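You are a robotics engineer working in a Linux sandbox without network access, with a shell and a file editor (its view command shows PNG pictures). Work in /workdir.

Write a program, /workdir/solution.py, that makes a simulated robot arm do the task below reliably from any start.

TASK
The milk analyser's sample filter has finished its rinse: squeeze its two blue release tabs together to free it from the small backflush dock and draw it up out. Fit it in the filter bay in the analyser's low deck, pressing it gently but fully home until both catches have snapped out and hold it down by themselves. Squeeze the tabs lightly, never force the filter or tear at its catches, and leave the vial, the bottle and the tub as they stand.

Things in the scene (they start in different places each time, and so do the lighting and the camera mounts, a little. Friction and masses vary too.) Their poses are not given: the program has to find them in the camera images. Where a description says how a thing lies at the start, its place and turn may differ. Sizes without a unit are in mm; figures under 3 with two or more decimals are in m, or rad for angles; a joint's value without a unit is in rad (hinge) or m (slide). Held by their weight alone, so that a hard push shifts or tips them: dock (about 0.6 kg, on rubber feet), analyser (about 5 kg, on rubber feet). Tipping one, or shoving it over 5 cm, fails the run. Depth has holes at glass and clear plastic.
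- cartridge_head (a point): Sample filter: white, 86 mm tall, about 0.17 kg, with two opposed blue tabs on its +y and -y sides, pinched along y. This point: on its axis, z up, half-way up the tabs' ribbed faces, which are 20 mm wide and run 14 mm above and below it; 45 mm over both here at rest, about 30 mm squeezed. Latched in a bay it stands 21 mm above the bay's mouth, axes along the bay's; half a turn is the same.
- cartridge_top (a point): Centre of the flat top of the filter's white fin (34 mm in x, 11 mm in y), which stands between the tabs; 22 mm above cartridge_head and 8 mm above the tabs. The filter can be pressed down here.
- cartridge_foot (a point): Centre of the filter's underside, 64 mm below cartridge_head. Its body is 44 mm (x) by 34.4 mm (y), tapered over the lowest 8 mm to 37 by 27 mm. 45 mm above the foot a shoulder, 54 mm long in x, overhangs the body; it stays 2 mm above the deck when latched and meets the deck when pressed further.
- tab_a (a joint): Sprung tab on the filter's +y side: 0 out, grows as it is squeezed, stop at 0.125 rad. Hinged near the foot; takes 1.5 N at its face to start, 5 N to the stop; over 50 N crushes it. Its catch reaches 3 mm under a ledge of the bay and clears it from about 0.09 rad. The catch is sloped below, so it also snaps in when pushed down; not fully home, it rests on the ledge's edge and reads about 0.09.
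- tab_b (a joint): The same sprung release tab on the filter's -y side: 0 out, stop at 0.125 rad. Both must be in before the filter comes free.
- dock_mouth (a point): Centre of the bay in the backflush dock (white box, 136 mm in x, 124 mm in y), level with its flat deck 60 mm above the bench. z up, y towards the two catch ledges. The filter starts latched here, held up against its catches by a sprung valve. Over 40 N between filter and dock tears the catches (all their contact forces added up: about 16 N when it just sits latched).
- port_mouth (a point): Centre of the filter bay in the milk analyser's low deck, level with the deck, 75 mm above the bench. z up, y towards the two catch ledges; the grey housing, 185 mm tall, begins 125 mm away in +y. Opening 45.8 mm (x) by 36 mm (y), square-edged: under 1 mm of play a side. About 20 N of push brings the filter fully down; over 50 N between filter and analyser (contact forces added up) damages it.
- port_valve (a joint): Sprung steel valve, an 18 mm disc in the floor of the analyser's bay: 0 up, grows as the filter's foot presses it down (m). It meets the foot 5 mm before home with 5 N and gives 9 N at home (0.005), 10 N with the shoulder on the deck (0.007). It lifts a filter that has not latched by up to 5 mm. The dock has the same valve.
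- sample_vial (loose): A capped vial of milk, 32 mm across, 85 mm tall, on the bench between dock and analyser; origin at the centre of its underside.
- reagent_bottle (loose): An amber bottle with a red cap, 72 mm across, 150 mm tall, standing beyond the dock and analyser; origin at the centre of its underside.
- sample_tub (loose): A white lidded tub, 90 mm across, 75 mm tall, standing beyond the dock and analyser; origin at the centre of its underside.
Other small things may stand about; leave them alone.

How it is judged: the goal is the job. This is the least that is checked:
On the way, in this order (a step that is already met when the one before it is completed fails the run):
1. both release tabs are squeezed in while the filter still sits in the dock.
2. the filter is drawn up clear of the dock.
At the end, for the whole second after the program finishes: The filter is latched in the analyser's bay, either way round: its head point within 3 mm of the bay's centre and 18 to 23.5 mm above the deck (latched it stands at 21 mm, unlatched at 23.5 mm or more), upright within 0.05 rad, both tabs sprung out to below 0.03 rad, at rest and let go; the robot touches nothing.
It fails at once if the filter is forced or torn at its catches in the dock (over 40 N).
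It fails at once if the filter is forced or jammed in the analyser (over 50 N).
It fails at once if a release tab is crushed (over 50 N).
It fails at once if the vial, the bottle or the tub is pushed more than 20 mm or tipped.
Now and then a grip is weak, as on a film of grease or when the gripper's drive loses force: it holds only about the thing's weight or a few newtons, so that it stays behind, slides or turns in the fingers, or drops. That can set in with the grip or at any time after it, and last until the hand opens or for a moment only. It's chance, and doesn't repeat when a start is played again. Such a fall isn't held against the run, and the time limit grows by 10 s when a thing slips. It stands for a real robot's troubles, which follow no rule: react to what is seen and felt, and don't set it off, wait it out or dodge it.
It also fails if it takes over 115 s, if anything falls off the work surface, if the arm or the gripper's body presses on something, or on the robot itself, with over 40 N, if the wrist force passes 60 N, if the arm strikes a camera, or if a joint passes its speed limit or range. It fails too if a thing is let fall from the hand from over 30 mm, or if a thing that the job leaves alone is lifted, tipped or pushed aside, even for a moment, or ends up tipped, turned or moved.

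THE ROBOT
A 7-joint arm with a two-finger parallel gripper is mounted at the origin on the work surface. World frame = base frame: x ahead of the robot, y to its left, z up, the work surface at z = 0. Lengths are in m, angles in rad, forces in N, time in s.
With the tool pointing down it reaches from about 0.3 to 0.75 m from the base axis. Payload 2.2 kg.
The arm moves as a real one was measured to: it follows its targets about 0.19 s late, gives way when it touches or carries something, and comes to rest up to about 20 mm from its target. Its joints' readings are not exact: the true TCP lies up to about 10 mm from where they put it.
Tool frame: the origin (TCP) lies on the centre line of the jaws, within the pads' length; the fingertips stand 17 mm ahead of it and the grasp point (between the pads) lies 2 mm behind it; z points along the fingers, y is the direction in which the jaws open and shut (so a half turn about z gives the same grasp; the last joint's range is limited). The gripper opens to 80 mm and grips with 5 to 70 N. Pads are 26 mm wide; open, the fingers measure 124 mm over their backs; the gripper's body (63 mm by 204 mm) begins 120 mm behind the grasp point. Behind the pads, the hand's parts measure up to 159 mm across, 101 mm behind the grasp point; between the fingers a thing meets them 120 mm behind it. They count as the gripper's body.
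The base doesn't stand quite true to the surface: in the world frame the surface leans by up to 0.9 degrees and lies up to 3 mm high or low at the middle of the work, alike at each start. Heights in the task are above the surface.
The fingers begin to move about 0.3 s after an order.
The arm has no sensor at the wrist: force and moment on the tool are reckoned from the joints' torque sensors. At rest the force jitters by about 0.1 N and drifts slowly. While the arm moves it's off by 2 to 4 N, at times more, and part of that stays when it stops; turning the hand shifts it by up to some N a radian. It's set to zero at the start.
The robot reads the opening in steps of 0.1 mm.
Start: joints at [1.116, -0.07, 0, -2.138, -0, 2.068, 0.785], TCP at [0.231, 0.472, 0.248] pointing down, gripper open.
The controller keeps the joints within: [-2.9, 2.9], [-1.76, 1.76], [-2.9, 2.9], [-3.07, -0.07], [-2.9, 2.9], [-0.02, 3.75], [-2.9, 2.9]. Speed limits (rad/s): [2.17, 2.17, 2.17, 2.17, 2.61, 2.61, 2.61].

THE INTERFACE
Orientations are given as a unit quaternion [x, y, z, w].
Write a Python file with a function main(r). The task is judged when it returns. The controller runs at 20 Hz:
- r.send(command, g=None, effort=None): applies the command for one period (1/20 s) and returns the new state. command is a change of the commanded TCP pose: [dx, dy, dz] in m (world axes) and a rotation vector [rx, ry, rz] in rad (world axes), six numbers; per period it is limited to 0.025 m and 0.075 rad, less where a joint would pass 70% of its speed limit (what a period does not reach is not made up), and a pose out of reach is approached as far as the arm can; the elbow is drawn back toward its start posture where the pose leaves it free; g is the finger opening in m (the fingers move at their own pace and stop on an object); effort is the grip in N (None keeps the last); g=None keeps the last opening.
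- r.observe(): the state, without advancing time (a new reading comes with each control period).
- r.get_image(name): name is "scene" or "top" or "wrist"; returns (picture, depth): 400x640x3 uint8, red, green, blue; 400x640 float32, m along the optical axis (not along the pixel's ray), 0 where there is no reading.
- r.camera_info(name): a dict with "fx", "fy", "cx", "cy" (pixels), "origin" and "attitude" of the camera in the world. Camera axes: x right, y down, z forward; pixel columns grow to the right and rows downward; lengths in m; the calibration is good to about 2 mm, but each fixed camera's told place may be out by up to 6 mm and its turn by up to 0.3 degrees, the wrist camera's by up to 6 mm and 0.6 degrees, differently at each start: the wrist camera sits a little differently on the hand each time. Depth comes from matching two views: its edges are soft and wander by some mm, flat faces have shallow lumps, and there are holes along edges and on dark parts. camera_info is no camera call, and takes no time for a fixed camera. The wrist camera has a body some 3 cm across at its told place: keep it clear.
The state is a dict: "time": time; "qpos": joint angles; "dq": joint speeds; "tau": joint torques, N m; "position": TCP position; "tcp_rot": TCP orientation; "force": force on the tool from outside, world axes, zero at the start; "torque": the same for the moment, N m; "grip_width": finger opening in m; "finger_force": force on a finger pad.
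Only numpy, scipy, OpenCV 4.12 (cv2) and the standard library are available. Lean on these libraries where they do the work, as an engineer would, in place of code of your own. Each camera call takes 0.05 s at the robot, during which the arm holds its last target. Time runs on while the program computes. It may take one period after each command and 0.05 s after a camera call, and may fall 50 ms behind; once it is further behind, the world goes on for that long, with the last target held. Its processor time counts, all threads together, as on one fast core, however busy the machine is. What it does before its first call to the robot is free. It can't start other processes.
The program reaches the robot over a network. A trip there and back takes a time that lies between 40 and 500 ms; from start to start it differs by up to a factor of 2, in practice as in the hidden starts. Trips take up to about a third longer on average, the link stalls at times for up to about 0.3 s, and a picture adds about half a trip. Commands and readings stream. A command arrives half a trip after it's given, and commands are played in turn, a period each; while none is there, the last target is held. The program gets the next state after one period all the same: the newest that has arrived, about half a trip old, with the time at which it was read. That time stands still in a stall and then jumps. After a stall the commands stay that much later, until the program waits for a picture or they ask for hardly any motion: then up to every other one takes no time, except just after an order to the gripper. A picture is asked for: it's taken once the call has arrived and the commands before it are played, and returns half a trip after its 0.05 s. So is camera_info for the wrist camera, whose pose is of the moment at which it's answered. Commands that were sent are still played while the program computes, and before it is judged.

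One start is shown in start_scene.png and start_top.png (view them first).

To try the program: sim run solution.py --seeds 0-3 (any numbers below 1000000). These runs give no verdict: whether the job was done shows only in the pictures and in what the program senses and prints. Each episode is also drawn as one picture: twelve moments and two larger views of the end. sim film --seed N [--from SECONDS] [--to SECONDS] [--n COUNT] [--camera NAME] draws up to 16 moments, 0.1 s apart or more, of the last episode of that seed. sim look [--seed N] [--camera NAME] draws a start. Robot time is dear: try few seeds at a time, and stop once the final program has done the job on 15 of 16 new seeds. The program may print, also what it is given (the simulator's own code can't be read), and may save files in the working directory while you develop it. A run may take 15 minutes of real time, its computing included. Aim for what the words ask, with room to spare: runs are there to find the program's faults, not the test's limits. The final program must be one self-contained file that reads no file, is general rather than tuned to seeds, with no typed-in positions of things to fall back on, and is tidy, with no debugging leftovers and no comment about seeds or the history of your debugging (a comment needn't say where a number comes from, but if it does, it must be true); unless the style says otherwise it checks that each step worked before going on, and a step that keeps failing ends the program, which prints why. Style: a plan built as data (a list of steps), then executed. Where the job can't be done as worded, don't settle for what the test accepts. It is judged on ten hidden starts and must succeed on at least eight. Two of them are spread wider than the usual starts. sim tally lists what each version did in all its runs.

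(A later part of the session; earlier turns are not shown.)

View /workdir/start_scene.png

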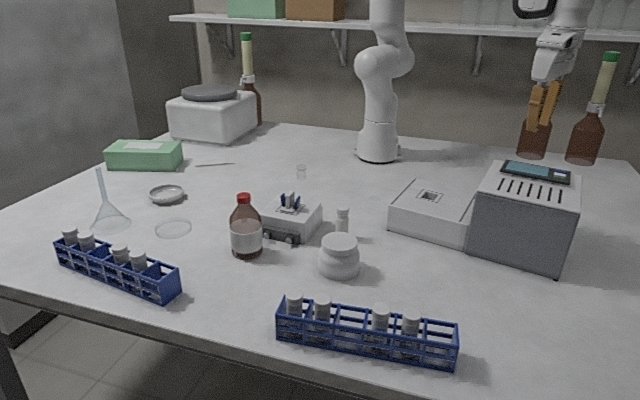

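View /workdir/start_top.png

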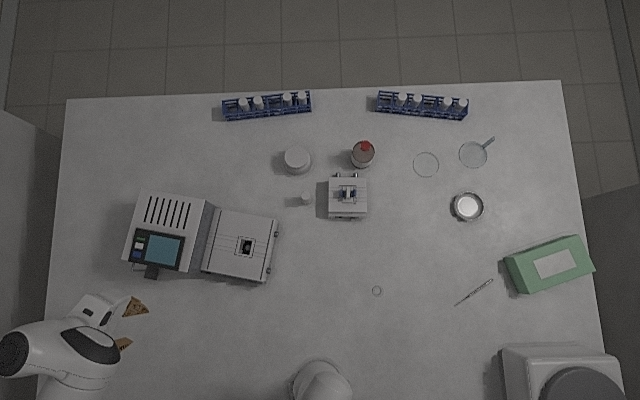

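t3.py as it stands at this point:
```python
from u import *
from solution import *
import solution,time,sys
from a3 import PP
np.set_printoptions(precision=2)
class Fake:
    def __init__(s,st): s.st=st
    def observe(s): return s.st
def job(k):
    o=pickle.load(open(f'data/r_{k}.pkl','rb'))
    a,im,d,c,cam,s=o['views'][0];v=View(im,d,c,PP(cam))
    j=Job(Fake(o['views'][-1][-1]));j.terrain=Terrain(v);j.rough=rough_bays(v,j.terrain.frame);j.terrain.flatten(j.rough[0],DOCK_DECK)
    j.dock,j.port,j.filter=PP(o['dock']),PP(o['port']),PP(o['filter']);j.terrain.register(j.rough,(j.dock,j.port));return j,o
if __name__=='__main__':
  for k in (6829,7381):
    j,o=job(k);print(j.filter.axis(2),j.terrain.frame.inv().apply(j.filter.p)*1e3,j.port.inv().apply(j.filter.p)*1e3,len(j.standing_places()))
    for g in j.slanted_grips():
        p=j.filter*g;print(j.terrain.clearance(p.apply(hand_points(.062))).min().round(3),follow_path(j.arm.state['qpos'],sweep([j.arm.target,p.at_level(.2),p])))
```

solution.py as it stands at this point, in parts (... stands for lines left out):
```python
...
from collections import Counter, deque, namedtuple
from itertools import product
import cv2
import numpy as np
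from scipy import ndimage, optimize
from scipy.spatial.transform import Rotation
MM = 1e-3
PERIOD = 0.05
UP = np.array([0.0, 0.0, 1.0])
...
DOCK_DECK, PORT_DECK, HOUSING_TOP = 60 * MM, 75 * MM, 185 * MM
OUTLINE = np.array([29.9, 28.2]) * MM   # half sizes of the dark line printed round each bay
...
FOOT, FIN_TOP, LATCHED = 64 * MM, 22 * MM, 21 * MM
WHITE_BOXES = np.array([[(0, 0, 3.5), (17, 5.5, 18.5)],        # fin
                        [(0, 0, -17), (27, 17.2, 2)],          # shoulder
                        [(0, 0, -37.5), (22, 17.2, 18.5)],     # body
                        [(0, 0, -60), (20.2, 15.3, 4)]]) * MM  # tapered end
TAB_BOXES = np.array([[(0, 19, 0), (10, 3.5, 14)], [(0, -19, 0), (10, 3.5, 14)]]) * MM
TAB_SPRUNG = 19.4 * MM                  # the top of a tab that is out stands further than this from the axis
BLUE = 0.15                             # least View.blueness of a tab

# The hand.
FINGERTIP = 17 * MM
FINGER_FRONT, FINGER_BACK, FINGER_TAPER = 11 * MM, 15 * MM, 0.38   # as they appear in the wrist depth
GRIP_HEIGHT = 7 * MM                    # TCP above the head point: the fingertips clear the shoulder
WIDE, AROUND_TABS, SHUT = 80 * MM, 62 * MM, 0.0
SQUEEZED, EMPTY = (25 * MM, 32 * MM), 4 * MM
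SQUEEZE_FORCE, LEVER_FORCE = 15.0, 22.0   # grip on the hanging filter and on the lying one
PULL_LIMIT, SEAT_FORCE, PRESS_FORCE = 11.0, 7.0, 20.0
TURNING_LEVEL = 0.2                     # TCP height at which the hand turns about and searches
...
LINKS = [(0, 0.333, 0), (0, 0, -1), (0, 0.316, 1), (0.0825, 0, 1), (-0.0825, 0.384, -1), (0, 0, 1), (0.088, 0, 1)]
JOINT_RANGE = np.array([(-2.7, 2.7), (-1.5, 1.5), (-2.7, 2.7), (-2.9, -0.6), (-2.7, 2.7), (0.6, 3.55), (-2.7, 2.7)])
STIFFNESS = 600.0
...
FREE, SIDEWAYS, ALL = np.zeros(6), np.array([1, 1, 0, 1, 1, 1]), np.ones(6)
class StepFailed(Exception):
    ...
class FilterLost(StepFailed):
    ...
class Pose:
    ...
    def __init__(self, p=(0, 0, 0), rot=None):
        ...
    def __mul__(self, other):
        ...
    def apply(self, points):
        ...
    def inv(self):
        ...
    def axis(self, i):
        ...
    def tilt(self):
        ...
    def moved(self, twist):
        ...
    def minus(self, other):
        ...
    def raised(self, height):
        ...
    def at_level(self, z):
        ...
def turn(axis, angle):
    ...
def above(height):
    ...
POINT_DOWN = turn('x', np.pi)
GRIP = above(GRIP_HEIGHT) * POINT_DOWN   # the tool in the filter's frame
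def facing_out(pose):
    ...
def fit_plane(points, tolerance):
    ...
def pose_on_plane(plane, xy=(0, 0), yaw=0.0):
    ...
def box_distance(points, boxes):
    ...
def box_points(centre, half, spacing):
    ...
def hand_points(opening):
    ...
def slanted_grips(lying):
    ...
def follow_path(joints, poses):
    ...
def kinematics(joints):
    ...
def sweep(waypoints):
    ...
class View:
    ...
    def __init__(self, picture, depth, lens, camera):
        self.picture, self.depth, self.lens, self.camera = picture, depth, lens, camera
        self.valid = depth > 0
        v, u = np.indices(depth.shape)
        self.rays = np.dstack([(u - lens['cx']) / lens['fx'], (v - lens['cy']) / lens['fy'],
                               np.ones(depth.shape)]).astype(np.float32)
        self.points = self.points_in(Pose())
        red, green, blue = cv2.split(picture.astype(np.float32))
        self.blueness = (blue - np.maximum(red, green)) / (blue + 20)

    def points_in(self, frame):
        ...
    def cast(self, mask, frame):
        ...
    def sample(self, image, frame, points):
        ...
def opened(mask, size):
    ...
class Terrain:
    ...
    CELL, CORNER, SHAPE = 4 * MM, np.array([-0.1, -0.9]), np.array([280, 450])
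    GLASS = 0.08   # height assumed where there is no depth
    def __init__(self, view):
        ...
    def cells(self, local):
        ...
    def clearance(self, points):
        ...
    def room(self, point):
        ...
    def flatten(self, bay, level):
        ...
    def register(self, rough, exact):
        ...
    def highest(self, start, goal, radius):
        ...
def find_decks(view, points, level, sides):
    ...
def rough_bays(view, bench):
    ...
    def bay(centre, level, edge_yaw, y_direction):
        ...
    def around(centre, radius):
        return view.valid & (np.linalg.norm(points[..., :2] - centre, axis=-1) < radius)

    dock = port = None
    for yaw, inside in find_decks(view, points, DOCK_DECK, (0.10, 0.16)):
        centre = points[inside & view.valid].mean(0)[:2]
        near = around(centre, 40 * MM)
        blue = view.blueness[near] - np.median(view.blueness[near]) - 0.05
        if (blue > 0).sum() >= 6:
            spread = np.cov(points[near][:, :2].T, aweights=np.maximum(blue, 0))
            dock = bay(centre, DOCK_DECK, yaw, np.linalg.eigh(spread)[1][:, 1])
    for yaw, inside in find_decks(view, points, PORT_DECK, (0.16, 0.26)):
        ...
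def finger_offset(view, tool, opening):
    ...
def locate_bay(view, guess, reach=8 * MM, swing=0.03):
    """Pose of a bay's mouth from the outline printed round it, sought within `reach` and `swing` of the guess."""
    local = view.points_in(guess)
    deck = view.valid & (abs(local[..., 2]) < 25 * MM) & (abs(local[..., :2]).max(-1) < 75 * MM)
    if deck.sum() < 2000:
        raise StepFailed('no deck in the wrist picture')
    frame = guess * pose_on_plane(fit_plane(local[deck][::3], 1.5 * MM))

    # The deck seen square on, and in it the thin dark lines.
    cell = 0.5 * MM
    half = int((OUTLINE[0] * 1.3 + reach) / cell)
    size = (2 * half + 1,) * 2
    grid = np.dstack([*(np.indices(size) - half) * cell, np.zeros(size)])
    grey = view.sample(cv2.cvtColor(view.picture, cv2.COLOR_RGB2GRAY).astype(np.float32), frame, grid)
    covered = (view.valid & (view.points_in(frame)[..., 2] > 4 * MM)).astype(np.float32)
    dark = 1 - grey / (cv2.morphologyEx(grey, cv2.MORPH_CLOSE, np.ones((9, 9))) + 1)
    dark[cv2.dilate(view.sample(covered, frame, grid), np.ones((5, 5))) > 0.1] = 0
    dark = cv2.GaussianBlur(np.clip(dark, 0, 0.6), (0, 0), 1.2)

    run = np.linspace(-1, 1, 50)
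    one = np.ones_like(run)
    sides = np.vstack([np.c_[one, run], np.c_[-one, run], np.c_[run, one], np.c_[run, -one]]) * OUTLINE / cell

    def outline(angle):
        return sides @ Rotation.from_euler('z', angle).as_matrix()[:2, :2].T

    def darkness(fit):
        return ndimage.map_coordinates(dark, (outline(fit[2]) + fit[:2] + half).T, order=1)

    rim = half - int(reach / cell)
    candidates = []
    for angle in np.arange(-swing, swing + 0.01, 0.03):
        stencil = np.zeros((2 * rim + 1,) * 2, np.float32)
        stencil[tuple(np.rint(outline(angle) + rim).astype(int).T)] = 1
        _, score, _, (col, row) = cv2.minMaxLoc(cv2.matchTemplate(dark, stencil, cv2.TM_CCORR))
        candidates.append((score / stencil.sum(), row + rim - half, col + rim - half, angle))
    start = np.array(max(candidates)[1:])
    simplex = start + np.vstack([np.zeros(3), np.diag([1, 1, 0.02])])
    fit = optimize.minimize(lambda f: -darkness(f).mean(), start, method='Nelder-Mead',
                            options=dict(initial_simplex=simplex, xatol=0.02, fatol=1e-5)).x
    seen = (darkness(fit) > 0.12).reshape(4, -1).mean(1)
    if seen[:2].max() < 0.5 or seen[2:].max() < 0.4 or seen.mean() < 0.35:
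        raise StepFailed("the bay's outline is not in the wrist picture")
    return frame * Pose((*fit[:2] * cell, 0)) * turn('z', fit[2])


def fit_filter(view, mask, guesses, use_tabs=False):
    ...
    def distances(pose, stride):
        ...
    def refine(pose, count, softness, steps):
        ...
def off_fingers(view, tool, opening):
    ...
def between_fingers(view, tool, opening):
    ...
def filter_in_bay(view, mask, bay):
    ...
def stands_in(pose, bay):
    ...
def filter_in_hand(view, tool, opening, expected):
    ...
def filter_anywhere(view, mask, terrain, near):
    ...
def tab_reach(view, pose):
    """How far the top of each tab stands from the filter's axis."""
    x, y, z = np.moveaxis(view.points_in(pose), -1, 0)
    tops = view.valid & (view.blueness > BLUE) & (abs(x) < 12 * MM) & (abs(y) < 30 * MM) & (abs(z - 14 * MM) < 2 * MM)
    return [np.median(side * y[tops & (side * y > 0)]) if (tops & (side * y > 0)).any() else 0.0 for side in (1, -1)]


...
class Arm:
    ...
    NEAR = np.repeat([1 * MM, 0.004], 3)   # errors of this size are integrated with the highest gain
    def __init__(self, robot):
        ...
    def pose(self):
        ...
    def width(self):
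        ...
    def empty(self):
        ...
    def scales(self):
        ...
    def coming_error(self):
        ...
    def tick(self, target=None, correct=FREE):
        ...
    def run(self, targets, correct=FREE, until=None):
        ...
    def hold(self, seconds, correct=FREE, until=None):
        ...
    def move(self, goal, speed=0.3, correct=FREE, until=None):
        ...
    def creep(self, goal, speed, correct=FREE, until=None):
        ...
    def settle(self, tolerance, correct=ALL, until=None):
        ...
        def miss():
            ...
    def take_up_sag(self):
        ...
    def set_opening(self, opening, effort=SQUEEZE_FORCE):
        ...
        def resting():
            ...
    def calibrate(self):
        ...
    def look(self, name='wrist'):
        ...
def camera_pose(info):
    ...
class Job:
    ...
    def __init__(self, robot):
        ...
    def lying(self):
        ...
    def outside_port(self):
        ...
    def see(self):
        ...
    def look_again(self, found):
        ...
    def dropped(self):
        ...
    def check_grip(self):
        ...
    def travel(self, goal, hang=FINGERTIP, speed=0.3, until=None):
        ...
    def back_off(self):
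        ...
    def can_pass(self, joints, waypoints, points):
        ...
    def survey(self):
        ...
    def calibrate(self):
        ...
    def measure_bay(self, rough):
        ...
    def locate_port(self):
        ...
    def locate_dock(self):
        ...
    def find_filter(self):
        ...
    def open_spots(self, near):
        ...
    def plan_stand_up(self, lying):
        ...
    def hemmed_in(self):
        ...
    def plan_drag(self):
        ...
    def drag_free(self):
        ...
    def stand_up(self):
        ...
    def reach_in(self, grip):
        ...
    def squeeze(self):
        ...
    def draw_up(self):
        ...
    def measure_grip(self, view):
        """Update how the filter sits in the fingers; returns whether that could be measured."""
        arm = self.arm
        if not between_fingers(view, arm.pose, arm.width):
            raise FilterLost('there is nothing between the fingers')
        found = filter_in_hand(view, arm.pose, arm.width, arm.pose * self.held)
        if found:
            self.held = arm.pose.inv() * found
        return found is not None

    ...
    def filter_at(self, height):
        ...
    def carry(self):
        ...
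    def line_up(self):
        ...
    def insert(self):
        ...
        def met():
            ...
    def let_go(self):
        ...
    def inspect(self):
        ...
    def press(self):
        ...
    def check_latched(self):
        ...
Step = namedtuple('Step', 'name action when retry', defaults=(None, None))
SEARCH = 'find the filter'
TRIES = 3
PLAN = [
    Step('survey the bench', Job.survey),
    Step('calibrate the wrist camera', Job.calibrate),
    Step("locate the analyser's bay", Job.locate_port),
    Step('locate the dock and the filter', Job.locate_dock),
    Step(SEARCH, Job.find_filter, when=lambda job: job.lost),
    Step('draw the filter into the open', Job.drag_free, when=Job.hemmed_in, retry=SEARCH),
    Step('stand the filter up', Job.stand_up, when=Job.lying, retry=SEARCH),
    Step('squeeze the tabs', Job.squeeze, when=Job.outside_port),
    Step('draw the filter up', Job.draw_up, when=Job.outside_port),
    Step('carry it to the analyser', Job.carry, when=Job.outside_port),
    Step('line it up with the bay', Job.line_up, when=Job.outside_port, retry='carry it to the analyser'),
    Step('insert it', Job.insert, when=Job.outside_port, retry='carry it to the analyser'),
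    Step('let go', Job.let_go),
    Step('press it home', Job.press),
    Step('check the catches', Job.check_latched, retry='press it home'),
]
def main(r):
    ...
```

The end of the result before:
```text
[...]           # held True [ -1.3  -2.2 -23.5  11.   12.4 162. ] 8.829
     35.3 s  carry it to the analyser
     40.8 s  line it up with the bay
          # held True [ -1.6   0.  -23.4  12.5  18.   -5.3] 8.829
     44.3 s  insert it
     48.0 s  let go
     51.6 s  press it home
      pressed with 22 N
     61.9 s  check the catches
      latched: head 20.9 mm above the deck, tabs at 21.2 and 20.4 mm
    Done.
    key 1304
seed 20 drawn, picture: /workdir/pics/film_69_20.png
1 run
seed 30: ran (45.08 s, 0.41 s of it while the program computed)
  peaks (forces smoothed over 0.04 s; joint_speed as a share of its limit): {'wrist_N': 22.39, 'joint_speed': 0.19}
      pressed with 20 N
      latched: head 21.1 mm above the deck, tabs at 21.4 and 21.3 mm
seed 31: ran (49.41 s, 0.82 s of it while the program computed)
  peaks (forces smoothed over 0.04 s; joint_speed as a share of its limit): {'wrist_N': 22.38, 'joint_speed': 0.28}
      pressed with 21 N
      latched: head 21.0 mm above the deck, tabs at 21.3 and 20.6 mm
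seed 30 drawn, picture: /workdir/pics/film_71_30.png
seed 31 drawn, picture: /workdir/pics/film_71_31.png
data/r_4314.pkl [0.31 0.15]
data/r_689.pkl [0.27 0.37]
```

```bash
cd /workdir; python3 - <<'E'
s=open('/workdir/solution.py').read()
a="""            self.held = arm.pose.inv() * found
"""
assert s.count(a)==1
s=s.replace(a,"""            # The pads keep it square to the jaws: it can only shift, and turn about their axis.
            slip = GRIP * arm.pose.inv() * found
            self.held = GRIP.inv() * Pose(slip.p) * turn('y', slip.rot.as_rotvec()[1])
""")
open('/workdir/solution.py','w').write(s)
E
sim run solution.py --seeds 300-307 > f1.txt; grep -E "seed .*:|peaks|failed|pressed|latched|Giving|find|Error|Trace|Warn" f1.txt| grep -v drawn
```

```text
seed 300: ran (50.82 s, 0.67 s of it while the program computed)
  peaks (forces smoothed over 0.04 s; joint_speed as a share of its limit): {'wrist_N': 20.63, 'joint_speed': 0.17}
      pressed with 20 N
      latched: head 21.0 mm above the deck, tabs at 21.3 and 20.6 mm
seed 301: ran (69.05 s, 0.88 s of it while the program computed)
  peaks (forces smoothed over 0.04 s; joint_speed as a share of its limit): {'wrist_N': 21.62, 'joint_speed': 0.25}
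      pressed with 20 N
      failed: not latched: head 21.0 mm above the deck, tabs at 0.0 and 21.3 mm
      pressed with 20 N
      failed: not latched: head 21.0 mm above the deck, tabs at 0.0 and 21.3 mm
      pressed with 20 N
      failed: not latched: head 21.1 mm above the deck, tabs at 0.0 and 21.2 mm
    Giving up: "check the catches" failed 3 times, the last time because not latched: head 21.1 mm above the deck, tabs at 0.0 and 21.2 mm.
seed 302: ran (77.97 s, 0.92 s of it while the program computed)
  peaks (forces smoothed over 0.04 s; joint_speed as a share of its limit): {'wrist_N': 21.8, 'joint_speed': 0.22}
      pressed with 21 N
      failed: not latched: head 21.0 mm above the deck, tabs at 21.4 and 19.1 mm
      pressed with 20 N
      failed: not latched: head 20.9 mm above the deck, tabs at 21.2 and 19.3 mm
      pressed with 20 N
      failed: not latched: head 20.9 mm above the deck, tabs at 21.1 and 19.0 mm
    Giving up: "check the catches" failed 3 times, the last time because not latched: head 20.9 mm above the deck, tabs at 21.1 and 19.0 mm.
seed 303: ran (51.45 s, 0.47 s of it while the program computed)
  peaks (forces smoothed over 0.04 s; joint_speed as a share of its limit): {'wrist_N': 20.61, 'joint_speed': 0.17}
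      pressed with 19 N
      latched: head 20.9 mm above the deck, tabs at 21.4 and 20.9 mm
seed 304: ran (41.94 s, 0.61 s of it while the program computed)
  peaks (forces smoothed over 0.04 s; joint_speed as a share of its limit): {'wrist_N': 21.73, 'joint_speed': 0.28}
      pressed with 20 N
      latched: head 21.0 mm above the deck, tabs at 21.2 and 20.5 mm
seed 305: ran (41.82 s, 0.54 s of it while the program computed)
  peaks (forces smoothed over 0.04 s; joint_speed as a share of its limit): {'wrist_N': 23.69, 'joint_speed': 0.29}
      pressed with 21 N
      latched: head 21.0 mm above the deck, tabs at 20.8 and 20.9 mm
seed 306: ran (46.97 s, 0.57 s of it while the program computed)
  peaks (forces smoothed over 0.04 s; joint_speed as a share of its limit): {'wrist_N': 21.35, 'joint_speed': 0.33}
      pressed with 20 N
      latched: head 21.0 mm above the deck, tabs at 21.6 and 20.6 mm
seed 307: ran (46.86 s, 0.78 s of it while the program computed)
  peaks (forces smoothed over 0.04 s; joint_speed as a share of its limit): {'wrist_N': 20.67, 'joint_speed': 0.28}
      pressed with 21 N
      latched: head 21.0 mm above the deck, tabs at 21.8 and 20.4 mm
```

```bash
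cd /workdir; cat solution.py harness.py > dev.py; echo "TRIES=1" >> dev.py; sim run dev.py --seeds 301-302 | grep -E "seed|failed|latched|key" | tee k.txt
cat > t8.py <<'E'
from t3 import *
import os
t=[]
for f in sorted(glob.glob('data/r_*'),key=os.path.getmtime)[-4:]:
    o=pickle.load(open(f,'rb'));a,im,d,c,cam,s=o['views'][-1];v=View(im,d,c,PP(cam))
    sl=np.s_[170:290,305:425]
    x,y,z=np.moveaxis(v.points_in(PP(o['filter'])),-1,0)
    m=v.valid&(abs(x)<.009)&(abs(z-.014)<.0015)&(abs(y)<.03)
    for sd in(1,-1):
        k=m&(sd*y>.009);print(f,sd,k.sum(),np.percentile(sd*y[k]*1e3,[10,50,90]),np.percentile(v.blueness[k],[10,50,90]),im[k].mean(0))
    print('  white',np.median(v.blueness[sl]))
    t.append(cv2.resize(np.vstack([im[sl][...,::-1],cv2.applyColorMap((v.blueness[sl]*500+50).clip(0,255).astype('u1'),cv2.COLORMAP_TURBO)]),None,fx=4,fy=4,interpolation=0))
cv2.imwrite('pics/m.png',np.hstack(t))
E
python3 t8.py
```

View /workdir/pics/m.png

```text
seed 301: ran (45.03 s, 0.38 s of it while the program computed)
      failed: not latched: head 21.1 mm above the deck, tabs at 0.0 and 21.3 mm
    Giving up: "check the catches" failed 1 times, the last time because not latched: head 21.1 mm above the deck, tabs at 0.0 and 21.3 mm.
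    key 3302
seed 302: ran (51.79 s, 0.46 s of it while the program computed)
      failed: not latched: head 21.0 mm above the deck, tabs at 21.2 and 19.0 mm
    Giving up: "check the catches" failed 1 times, the last time because not latched: head 21.0 mm above the deck, tabs at 21.2 and 19.0 mm.
    key 7439
seed 301 drawn, picture: /workdir/pics/film_81_301.png
seed 302 drawn, picture: /workdir/pics/film_81_302.png
data/r_4314.pkl 1 143 [19.32 21.36 22.73] [0.23 0.26 0.28] [52.3  59.43 86.8 ]
data/r_4314.pkl -1 136 [19.81 21.28 23.01] [0.22 0.25 0.28] [ 78.93  87.81 124.28]
  white -0.036842104
data/r_689.pkl 1 150 [19.86 21.34 23.28] [0.26 0.3  0.32] [ 74.71  86.09 129.86]
data/r_689.pkl -1 165 [18.95 20.6  22.31] [0.23 0.26 0.31] [ 89.85  99.68 142.12]
  white -0.023148147
data/r_3302.pkl 1 134 [19.6  21.58 22.94] [0.04 0.05 0.08] [102.06 100.22 109.29]
data/r_3302.pkl -1 138 [19.1  20.72 22.44] [0.11 0.15 0.18] [105.95 107.4  129.76]
  white -0.032432433
data/r_7439.pkl 1 138 [19.83 21.2  22.77] [0.15 0.21 0.23] [ 91.87  98.01 126.56]
data/r_7439.pkl -1 148 [19.05 20.9  22.68] [0.09 0.11 0.17] [138.47 140.18 160.55]
  white -0.03883495
```

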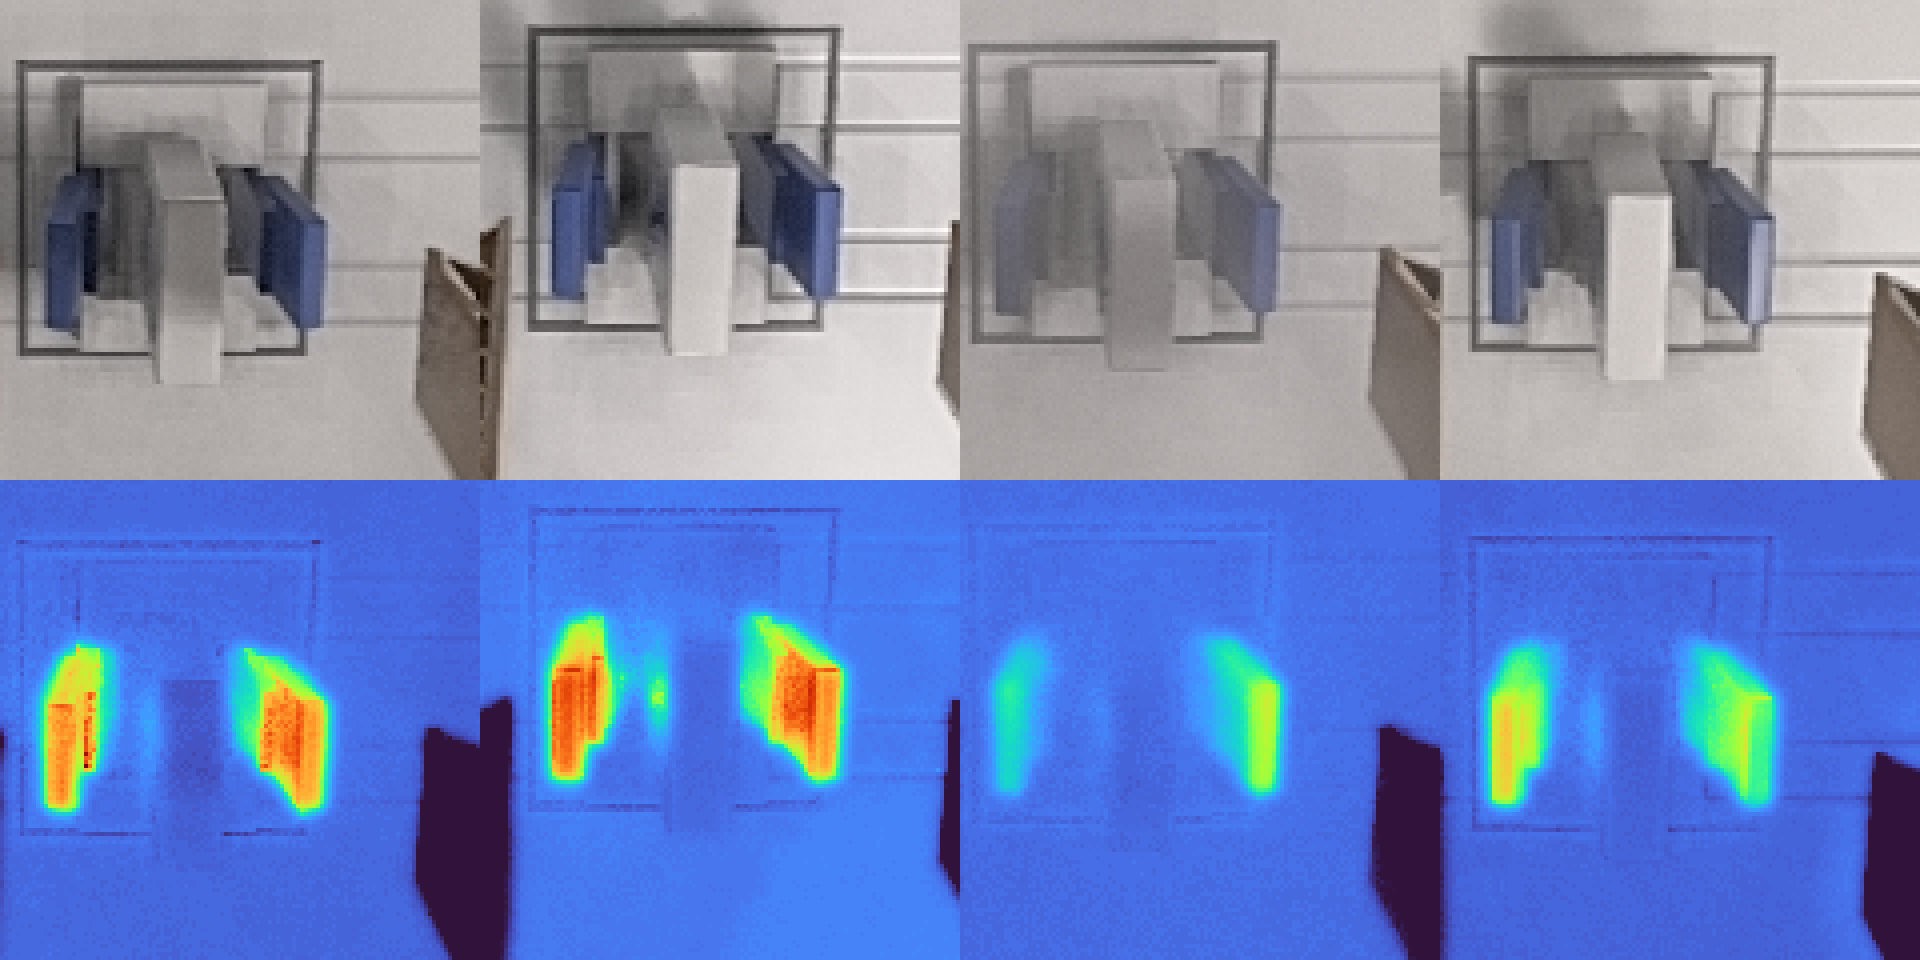

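```bash
cd /workdir; python3 - <<'E'
s=open('/workdir/solution.py').read()
def rep(a,b):
    global s
    assert s.count(a)==1,a
    s=s.replace(a,b)
rep("BLUE = 0.15  ","BLUE = 0.06  ")
rep("""        self.blueness = (blue - np.maximum(red, green)) / (blue + 20)
""","""        blueness = cv2.blur((blue - np.maximum(red, green)) / (blue + 20), (3, 3))
        self.blueness = blueness - np.median(blueness[::4, ::4])
""")
rep("""        blue = view.blueness[near] - np.median(view.blueness[near]) - 0.05
        if (blue > 0).sum() >= 6:
            spread = np.cov(points[near][:, :2].T, aweights=np.maximum(blue, 0))
            dock = bay(centre, DOCK_DECK, yaw, np.linalg.eigh(spread)[1][:, 1])
""","""        tabs = points[near][np.argsort(view.blueness[near])[-20:], :2] - centre
        dock = bay(centre, DOCK_DECK, yaw, np.linalg.eigh(tabs.T @ tabs)[1][:, 1])
""")
rep("""    tops = view.valid & (view.blueness > BLUE) & (abs(x) < 12 * MM) & (abs(y) < 30 * MM) & (abs(z - 14 * MM) < 2 * MM)
    return [np.median(side * y[tops & (side * y > 0)]) if (tops & (side * y > 0)).any() else 0.0 for side in (1, -1)]
""","""    tops = y[view.valid & (abs(x) < 9 * MM) & (abs(y) < 30 * MM) & (abs(z - 14 * MM) < 1.5 * MM)]
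    sides = (tops[tops > 9 * MM], -tops[tops < -9 * MM])
    return [np.median(side) if len(side) else 0.0 for side in sides]
""")
rep("    seen = (darkness(fit) > 0.12).reshape(4, -1).mean(1)\n","    seen = (darkness(fit) > max(0.05, 0.35 * np.percentile(darkness(fit), 85))).reshape(4, -1).mean(1)\n")
open('/workdir/solution.py','w').write(s)
E
cat > t9.py <<'E'
from t3 import *
import os
def haze(im,k): return (im*(1-k)+k*cv2.GaussianBlur(im,(0,0),25)).astype('u1')
for f in sorted(glob.glob('data/r_*'),key=os.path.getmtime):
    o=pickle.load(open(f,'rb'));out=[]
    for k in (0,.6):
        a,im,d,c,cam,s=o['views'][0];v=View(haze(im,k),d,c,PP(cam));dk,pt=rough_bays(v,Terrain(v).frame)
        out.append(round(dk.minus(PP(o['dock']))[5],2))
        err=[]
        for a,im,d,c,cam,s in o['views'][2:]:
            v=View(haze(im,k),d,c,PP(cam));tool=Pose(s['position'],R.from_quat(s['tcp_rot']))
            for nm in('dock','port'):
                B=PP(o[nm])
                if np.linalg.norm((tool.p-B.p)[:2])<.025 and s['grip_width']>.005:
                    try: b=locate_bay(v,B,.02,.09);err.append(np.linalg.norm(b.minus(B)[:2])*1e3)
                    except StepFailed: err.append(99)
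        fl=filter_in_bay(v,off_fingers(v,tool,s['grip_width']),b)
        out+=[round(max(err),1),fl and ((b.inv()*fl).p[2]*1e3).round(1),fl and np.array(tab_reach(v,fl))*1e3]
        # search views
        r=[]
        for a,im,d,c,cam,s in o['views'][2:]:
            if s['position'][2]>.185 and s['grip_width']>.07 and s['time']>15:
                j,_=job(f[7:-4]);v=View(haze(im,k),d,c,PP(cam));tool=Pose(s['position'],R.from_quat(s['tcp_rot']))
                x=filter_anywhere(v,off_fingers(v,tool,s['grip_width']),j.terrain,tool.p*[1,1,0]);r.append(x and (x.p*1e3).round().tolist()+[round(x.tilt(),2)])
        out.append(r)
    print(f[7:],*out)
o=pickle.load(open('data/r_6727.pkl','rb'));a,im,d,c,cam,s=o['views'][10];v=View(im,d,c,PP(cam));b=locate_bay(v,PP(o['port']));print('unlatched',tab_reach(v,filter_in_bay(v,v.valid,b)))
E
python3 t9.py
```

```text
6727.pkl -0.03 2.7 21.0 [21.31 20.61] [] -0.03 2.9 21.0 [21.86 20.62] []
8103.pkl -0.04 2.5 20.9 [21.53 20.75] [] -0.04 2.7 21.0 [21.55 20.73] []
9980.pkl -0.05 1.6 21.0 [21.32 21.06] [] -0.05 99 21.0 [21.28 21.06] []
640.pkl -0.04 2.5 21.0 [21.65 20.87] [] -0.04 2.7 21.0 [21.67 20.87] []
9296.pkl 0.01 2.2 21.1 [21.12 20.53] [] 0.01 2.3 21.0 [21.17 20.47] []
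3391.pkl -0.05 2.6 21.0 [21.4  21.02] [] -0.05 2.9 21.0 [21.51 20.95] []
9314.pkl -0.05 3.0 21.0 [21.61 20.7 ] [] -0.05 3.0 21.0 [21.61 20.67] []
5849.pkl 0.0 2.8 21.0 [21.31 20.73] [] 0.0 2.9 21.1 [21.26 20.88] []
5779.pkl -0.03 3.1 21.0 [21.73 20.91] [] -0.03 11.8 21.0 [21.61 20.95] []
9456.pkl -0.01 2.0 21.0 [21.6  20.75] [[417.0, -13.0, 29.0, np.float64(1.46)], [592.0, -70.0, 66.0, np.float64(0.04)]] -0.01 99 21.0 [21.58 20.78] [[417.0, -13.0, 29.0, np.float64(1.46)], [592.0, -70.0, 66.0, np.float64(0.04)]]
7381.pkl -0.03 1.4 21.0 [21.   20.79] [[388.0, 18.0, 30.0, np.float64(1.46)], [427.0, -60.0, 25.0, np.float64(1.44)], [256.0, -296.0, 60.0, np.float64(0.02)]] -0.03 1.4 21.0 [21.06 20.71] [[387.0, 18.0, 30.0, np.float64(1.46)], None, [256.0, -296.0, 60.0, np.float64(0.02)]]
6829.pkl -0.03 1.8 21.1 [21.32 20.86] [[374.0, 18.0, 28.0, np.float64(1.46)], [423.0, -81.0, 29.0, np.float64(1.46)], [407.0, -96.0, 64.0, np.float64(0.02)]] -0.03 11.7 21.1 [21.18 20.96] [[373.0, 18.0, 28.0, np.float64(1.46)], [423.0, -81.0, 29.0, np.float64(1.46)], [407.0, -96.0, 64.0, np.float64(0.01)]]
943.pkl -0.04 1.6 21.0 [21.28 21.13] [[519.0, 53.0, 113.0, np.float64(0.03)]] -0.04 1.6 21.0 [21.26 21.18] [[519.0, 53.0, 113.0, np.float64(0.03)]]
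3742.pkl -0.07 2.7 21.0 [21.53 20.94] [] -0.07 2.6 21.0 [21.5  20.99] []
1194.pkl -0.03 2.2 20.9 [21.3  20.85] [] -0.03 2.2 20.9 [21.44 20.66] []
1088.pkl 0.03 99 21.0 [21.09 20.88] [[571.0, -235.0, 94.0, np.float64(0.98)], [428.0, -102.0, 63.0, np.float64(0.03)]] 0.03 99 21.0 [20.97 21.02] [[571.0, -235.0, 94.0, np.float64(0.98)], [428.0, -102.0, 63.0, np.float64(0.03)]]
1304.pkl -0.04 2.4 20.9 [21.24 20.55] [[410.0, -278.0, 91.0, np.float64(0.02)]] -0.04 2.4 21.0 [21.29 20.52] [[410.0, -278.0, 91.0, np.float64(0.02)]]
4314.pkl -0.01 2.5 21.0 [21.43 21.21] [] -0.01 2.5 21.0 [21.36 21.27] []
689.pkl -0.02 5.0 20.9 [21.43 20.52] [] -0.02 5.1 21.0 [21.4  20.53] []
3302.pkl -0.04 2.2 21.0 [21.7  20.53] [] -0.04 2.2 21.1 [21.69 20.59] []
7439.pkl -0.05 3.4 20.9 [21.22 20.9 ] [] -0.05 3.4 20.9 [21.24 20.88] []
unlatched [np.float32(0.01549848), np.float32(0.01423261)]
```

```bash
cd /workdir; sim run solution.py --seeds 400-407 > f1.txt; grep -E "seed .*:|peaks|failed|pressed|latched|Giving|find|Error|Trace|Warn" f1.txt| grep -v drawn | sed 's/peaks.*: {/{/'
```

```text
seed 400: ran (42.87 s, 0.54 s of it while the program computed)
  {'wrist_N': 20.83, 'joint_speed': 0.25}
      pressed with 20 N
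      latched: head 21.0 mm above the deck, tabs at 21.6 and 20.4 mm
seed 401: ran (50.48 s, 0.54 s of it while the program computed)
  {'wrist_N': 19.37, 'joint_speed': 0.37}
      pressed with 19 N
      latched: head 20.9 mm above the deck, tabs at 21.7 and 20.6 mm
seed 402: ran (49.28 s, 0.45 s of it while the program computed)
  {'wrist_N': 20.82, 'joint_speed': 0.22}
      pressed with 20 N
      latched: head 21.0 mm above the deck, tabs at 21.7 and 20.6 mm
seed 403: ran (47.94 s, 0.53 s of it while the program computed)
  {'wrist_N': 23.08, 'joint_speed': 0.28}
      pressed with 22 N
      latched: head 21.0 mm above the deck, tabs at 21.5 and 21.0 mm
seed 404: ran (42.95 s, 0.43 s of it while the program computed)
  {'wrist_N': 25.1, 'joint_speed': 0.25}
      pressed with 23 N
      latched: head 20.9 mm above the deck, tabs at 21.3 and 20.5 mm
seed 405: ran (46.69 s, 0.48 s of it while the program computed)
  {'wrist_N': 20.7, 'joint_speed': 0.28}
      pressed with 20 N
      latched: head 21.0 mm above the deck, tabs at 21.6 and 20.8 mm
seed 406: ran (44.94 s, 0.42 s of it while the program computed)
  {'wrist_N': 20.23, 'joint_speed': 0.18}
      pressed with 20 N
      latched: head 21.1 mm above the deck, tabs at 22.0 and 20.8 mm
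seed 407: ran (50.71 s, 0.47 s of it while the program computed)
  {'wrist_N': 20.04, 'joint_speed': 0.19}
      pressed with 20 N
      latched: head 21.0 mm above the deck, tabs at 21.3 and 20.8 mm
```

```bash
cd /workdir; sim run solution.py --seeds 408-415 > f2.txt; grep -E "seed .*:|peaks|failed|pressed|latched|Giving|find|Error|Trace|Warn" f2.txt| grep -v drawn | sed 's/peaks.*: {/{/'; grep drawn f2.txt | tail -1; python3 - <<'E'
import re,cv2,numpy as np
P=[re.search(r'picture: (\S+)',l)[1] for f in('f1.txt','f2.txt') for l in open(f) if 'drawn' in l]
t=[]
for p in P:
    a=cv2.imread(p)[675:]; t.append(np.hstack([a[170:330,260:420],cv2.resize(a[80:330,720:1120],(320,200))[20:180]]))
cv2.imwrite('pics/m.png',np.vstack([np.hstack(t[i:i+4]) for i in range(0,16,4)]))
E
sim tally | tail -12; awk 'length>120' solution.py
```

View /workdir/pics/m.png

```text
seed 408: ran (50.35 s, 0.62 s of it while the program computed)
  {'wrist_N': 21.21, 'joint_speed': 0.18}
      pressed with 21 N
      latched: head 20.9 mm above the deck, tabs at 21.5 and 20.8 mm
seed 409: ran (47.63 s, 0.58 s of it while the program computed)
  {'wrist_N': 21.89, 'joint_speed': 0.24}
      pressed with 20 N
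      latched: head 21.1 mm above the deck, tabs at 21.4 and 21.0 mm
seed 410: ran (49.05 s, 0.79 s of it while the program computed)
  {'wrist_N': 20.47, 'joint_speed': 0.25}
      pressed with 20 N
      latched: head 21.1 mm above the deck, tabs at 21.6 and 20.9 mm
seed 411: ran (46.14 s, 0.69 s of it while the program computed)
  {'wrist_N': 20.5, 'joint_speed': 0.36}
      pressed with 20 N
      latched: head 21.1 mm above the deck, tabs at 20.9 and 21.1 mm
seed 412: ran (46.72 s, 0.49 s of it while the program computed)
  {'wrist_N': 24.14, 'joint_speed': 0.18}
      pressed with 22 N
      latched: head 21.0 mm above the deck, tabs at 21.9 and 20.9 mm
seed 413: ran (42.05 s, 0.64 s of it while the program computed)
  {'wrist_N': 21.37, 'joint_speed': 0.18}
      pressed with 20 N
      latched: head 21.0 mm above the deck, tabs at 21.5 and 20.9 mm
seed 414: ran (47.83 s, 0.46 s of it while the program computed)
  {'wrist_N': 23.65, 'joint_speed': 0.27}
      pressed with 22 N
      latched: head 20.9 mm above the deck, tabs at 21.1 and 21.1 mm
seed 415: ran (49.07 s, 0.57 s of it while the program computed)
  {'wrist_N': 21.38, 'joint_speed': 0.23}
      pressed with 21 N
      latched: head 20.9 mm above the deck, tabs at 21.2 and 20.8 mm
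seed 415 drawn, picture: /workdir/pics/film_97_415.png
version 10, solution.py: 8 runs, on seeds 200-207; peak wrist force 23 N, highest fall 0 mm, largest shift of a thing to be left alone 0 mm
version 11, dev_dock.py: 1 runs, on seeds 20; peak wrist force 21 N, highest fall 14 mm, largest shift of a thing to be left alone 0 mm
version 12, dev_bay.py: 1 runs, on seeds 21; peak wrist force 22 N, highest fall 30 mm, largest shift of a thing to be left alone 0 mm
version 13, dev_slide.py: 1 runs, on seeds 22; peak wrist force 25 N, highest fall 0 mm, largest shift of a thing to be left alone 0 mm
version 14, dev_a.py: 1 runs, on seeds 23; peak wrist force 25 N, highest fall 0 mm, largest shift of a thing to be left alone 0 mm
version 15, dev_b.py: 1 runs, on seeds 24; peak wrist force 23 N, highest fall 1 mm, largest shift of a thing to be left alone 0 mm
version 16, dev_b.py: 1 runs, on seeds 20; peak wrist force 6 N, highest fall 9 mm, largest shift of a thing to be left alone 0 mm
version 17, dev_b.py: 1 runs, on seeds 20; peak wrist force 24 N, highest fall 7 mm, largest shift of a thing to be left alone 0 mm
version 18, dev.py: 2 runs, on seeds 30-31; peak wrist force 22 N, highest fall 0 mm, largest shift of a thing to be left alone 0 mm
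version 19, solution.py: 8 runs, on seeds 300-307; peak wrist force 24 N, highest fall 0 mm, largest shift of a thing to be left alone 0 mm
version 20, dev.py: 2 runs, on seeds 301-302; peak wrist force 22 N, highest fall 0 mm, largest shift of a thing to be left alone 0 mm
version 21, solution.py as it stands: 16 runs, on seeds 400-415; peak wrist force 25 N, highest fall 0 mm, largest shift of a thing to be left alone 0 mm
```

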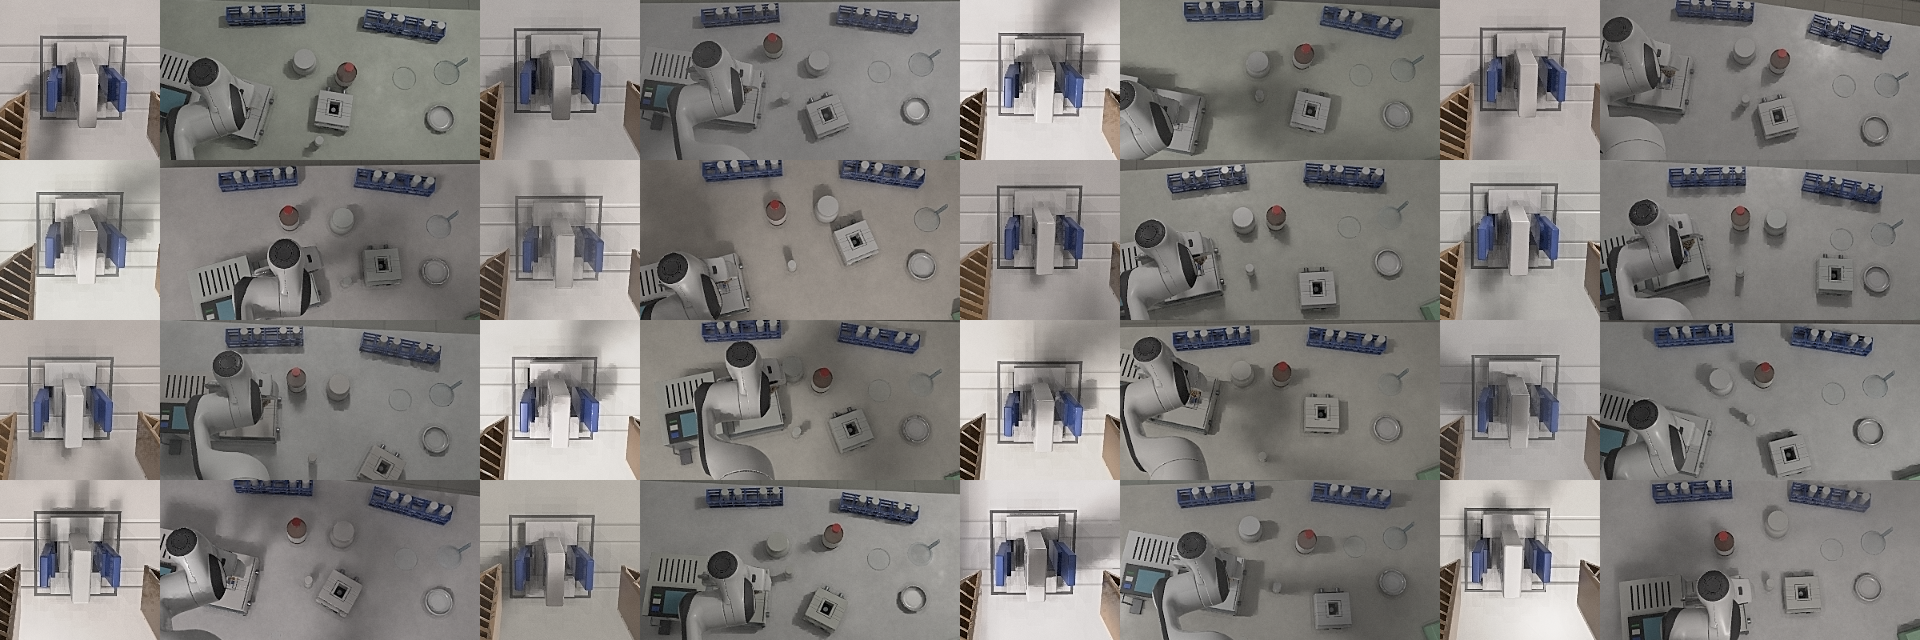

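```bash
cd /workdir; sim tally | head -10; grep -n -i -E "seed|debug|open\(|pickle" solution.py
```

```text
versions 1-9: 54 runs
version 10, solution.py: 8 runs, on seeds 200-207; peak wrist force 23 N, highest fall 0 mm, largest shift of a thing to be left alone 0 mm
version 11, dev_dock.py: 1 runs, on seeds 20; peak wrist force 21 N, highest fall 14 mm, largest shift of a thing to be left alone 0 mm
version 12, dev_bay.py: 1 runs, on seeds 21; peak wrist force 22 N, highest fall 30 mm, largest shift of a thing to be left alone 0 mm
version 13, dev_slide.py: 1 runs, on seeds 22; peak wrist force 25 N, highest fall 0 mm, largest shift of a thing to be left alone 0 mm
version 14, dev_a.py: 1 runs, on seeds 23; peak wrist force 25 N, highest fall 0 mm, largest shift of a thing to be left alone 0 mm
version 15, dev_b.py: 1 runs, on seeds 24; peak wrist force 23 N, highest fall 1 mm, largest shift of a thing to be left alone 0 mm
version 16, dev_b.py: 1 runs, on seeds 20; peak wrist force 6 N, highest fall 9 mm, largest shift of a thing to be left alone 0 mm
version 17, dev_b.py: 1 runs, on seeds 20; peak wrist force 24 N, highest fall 7 mm, largest shift of a thing to be left alone 0 mm
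version 18, dev.py: 2 runs, on seeds 30-31; peak wrist force 22 N, highest fall 0 mm, largest shift of a thing to be left alone 0 mm
```

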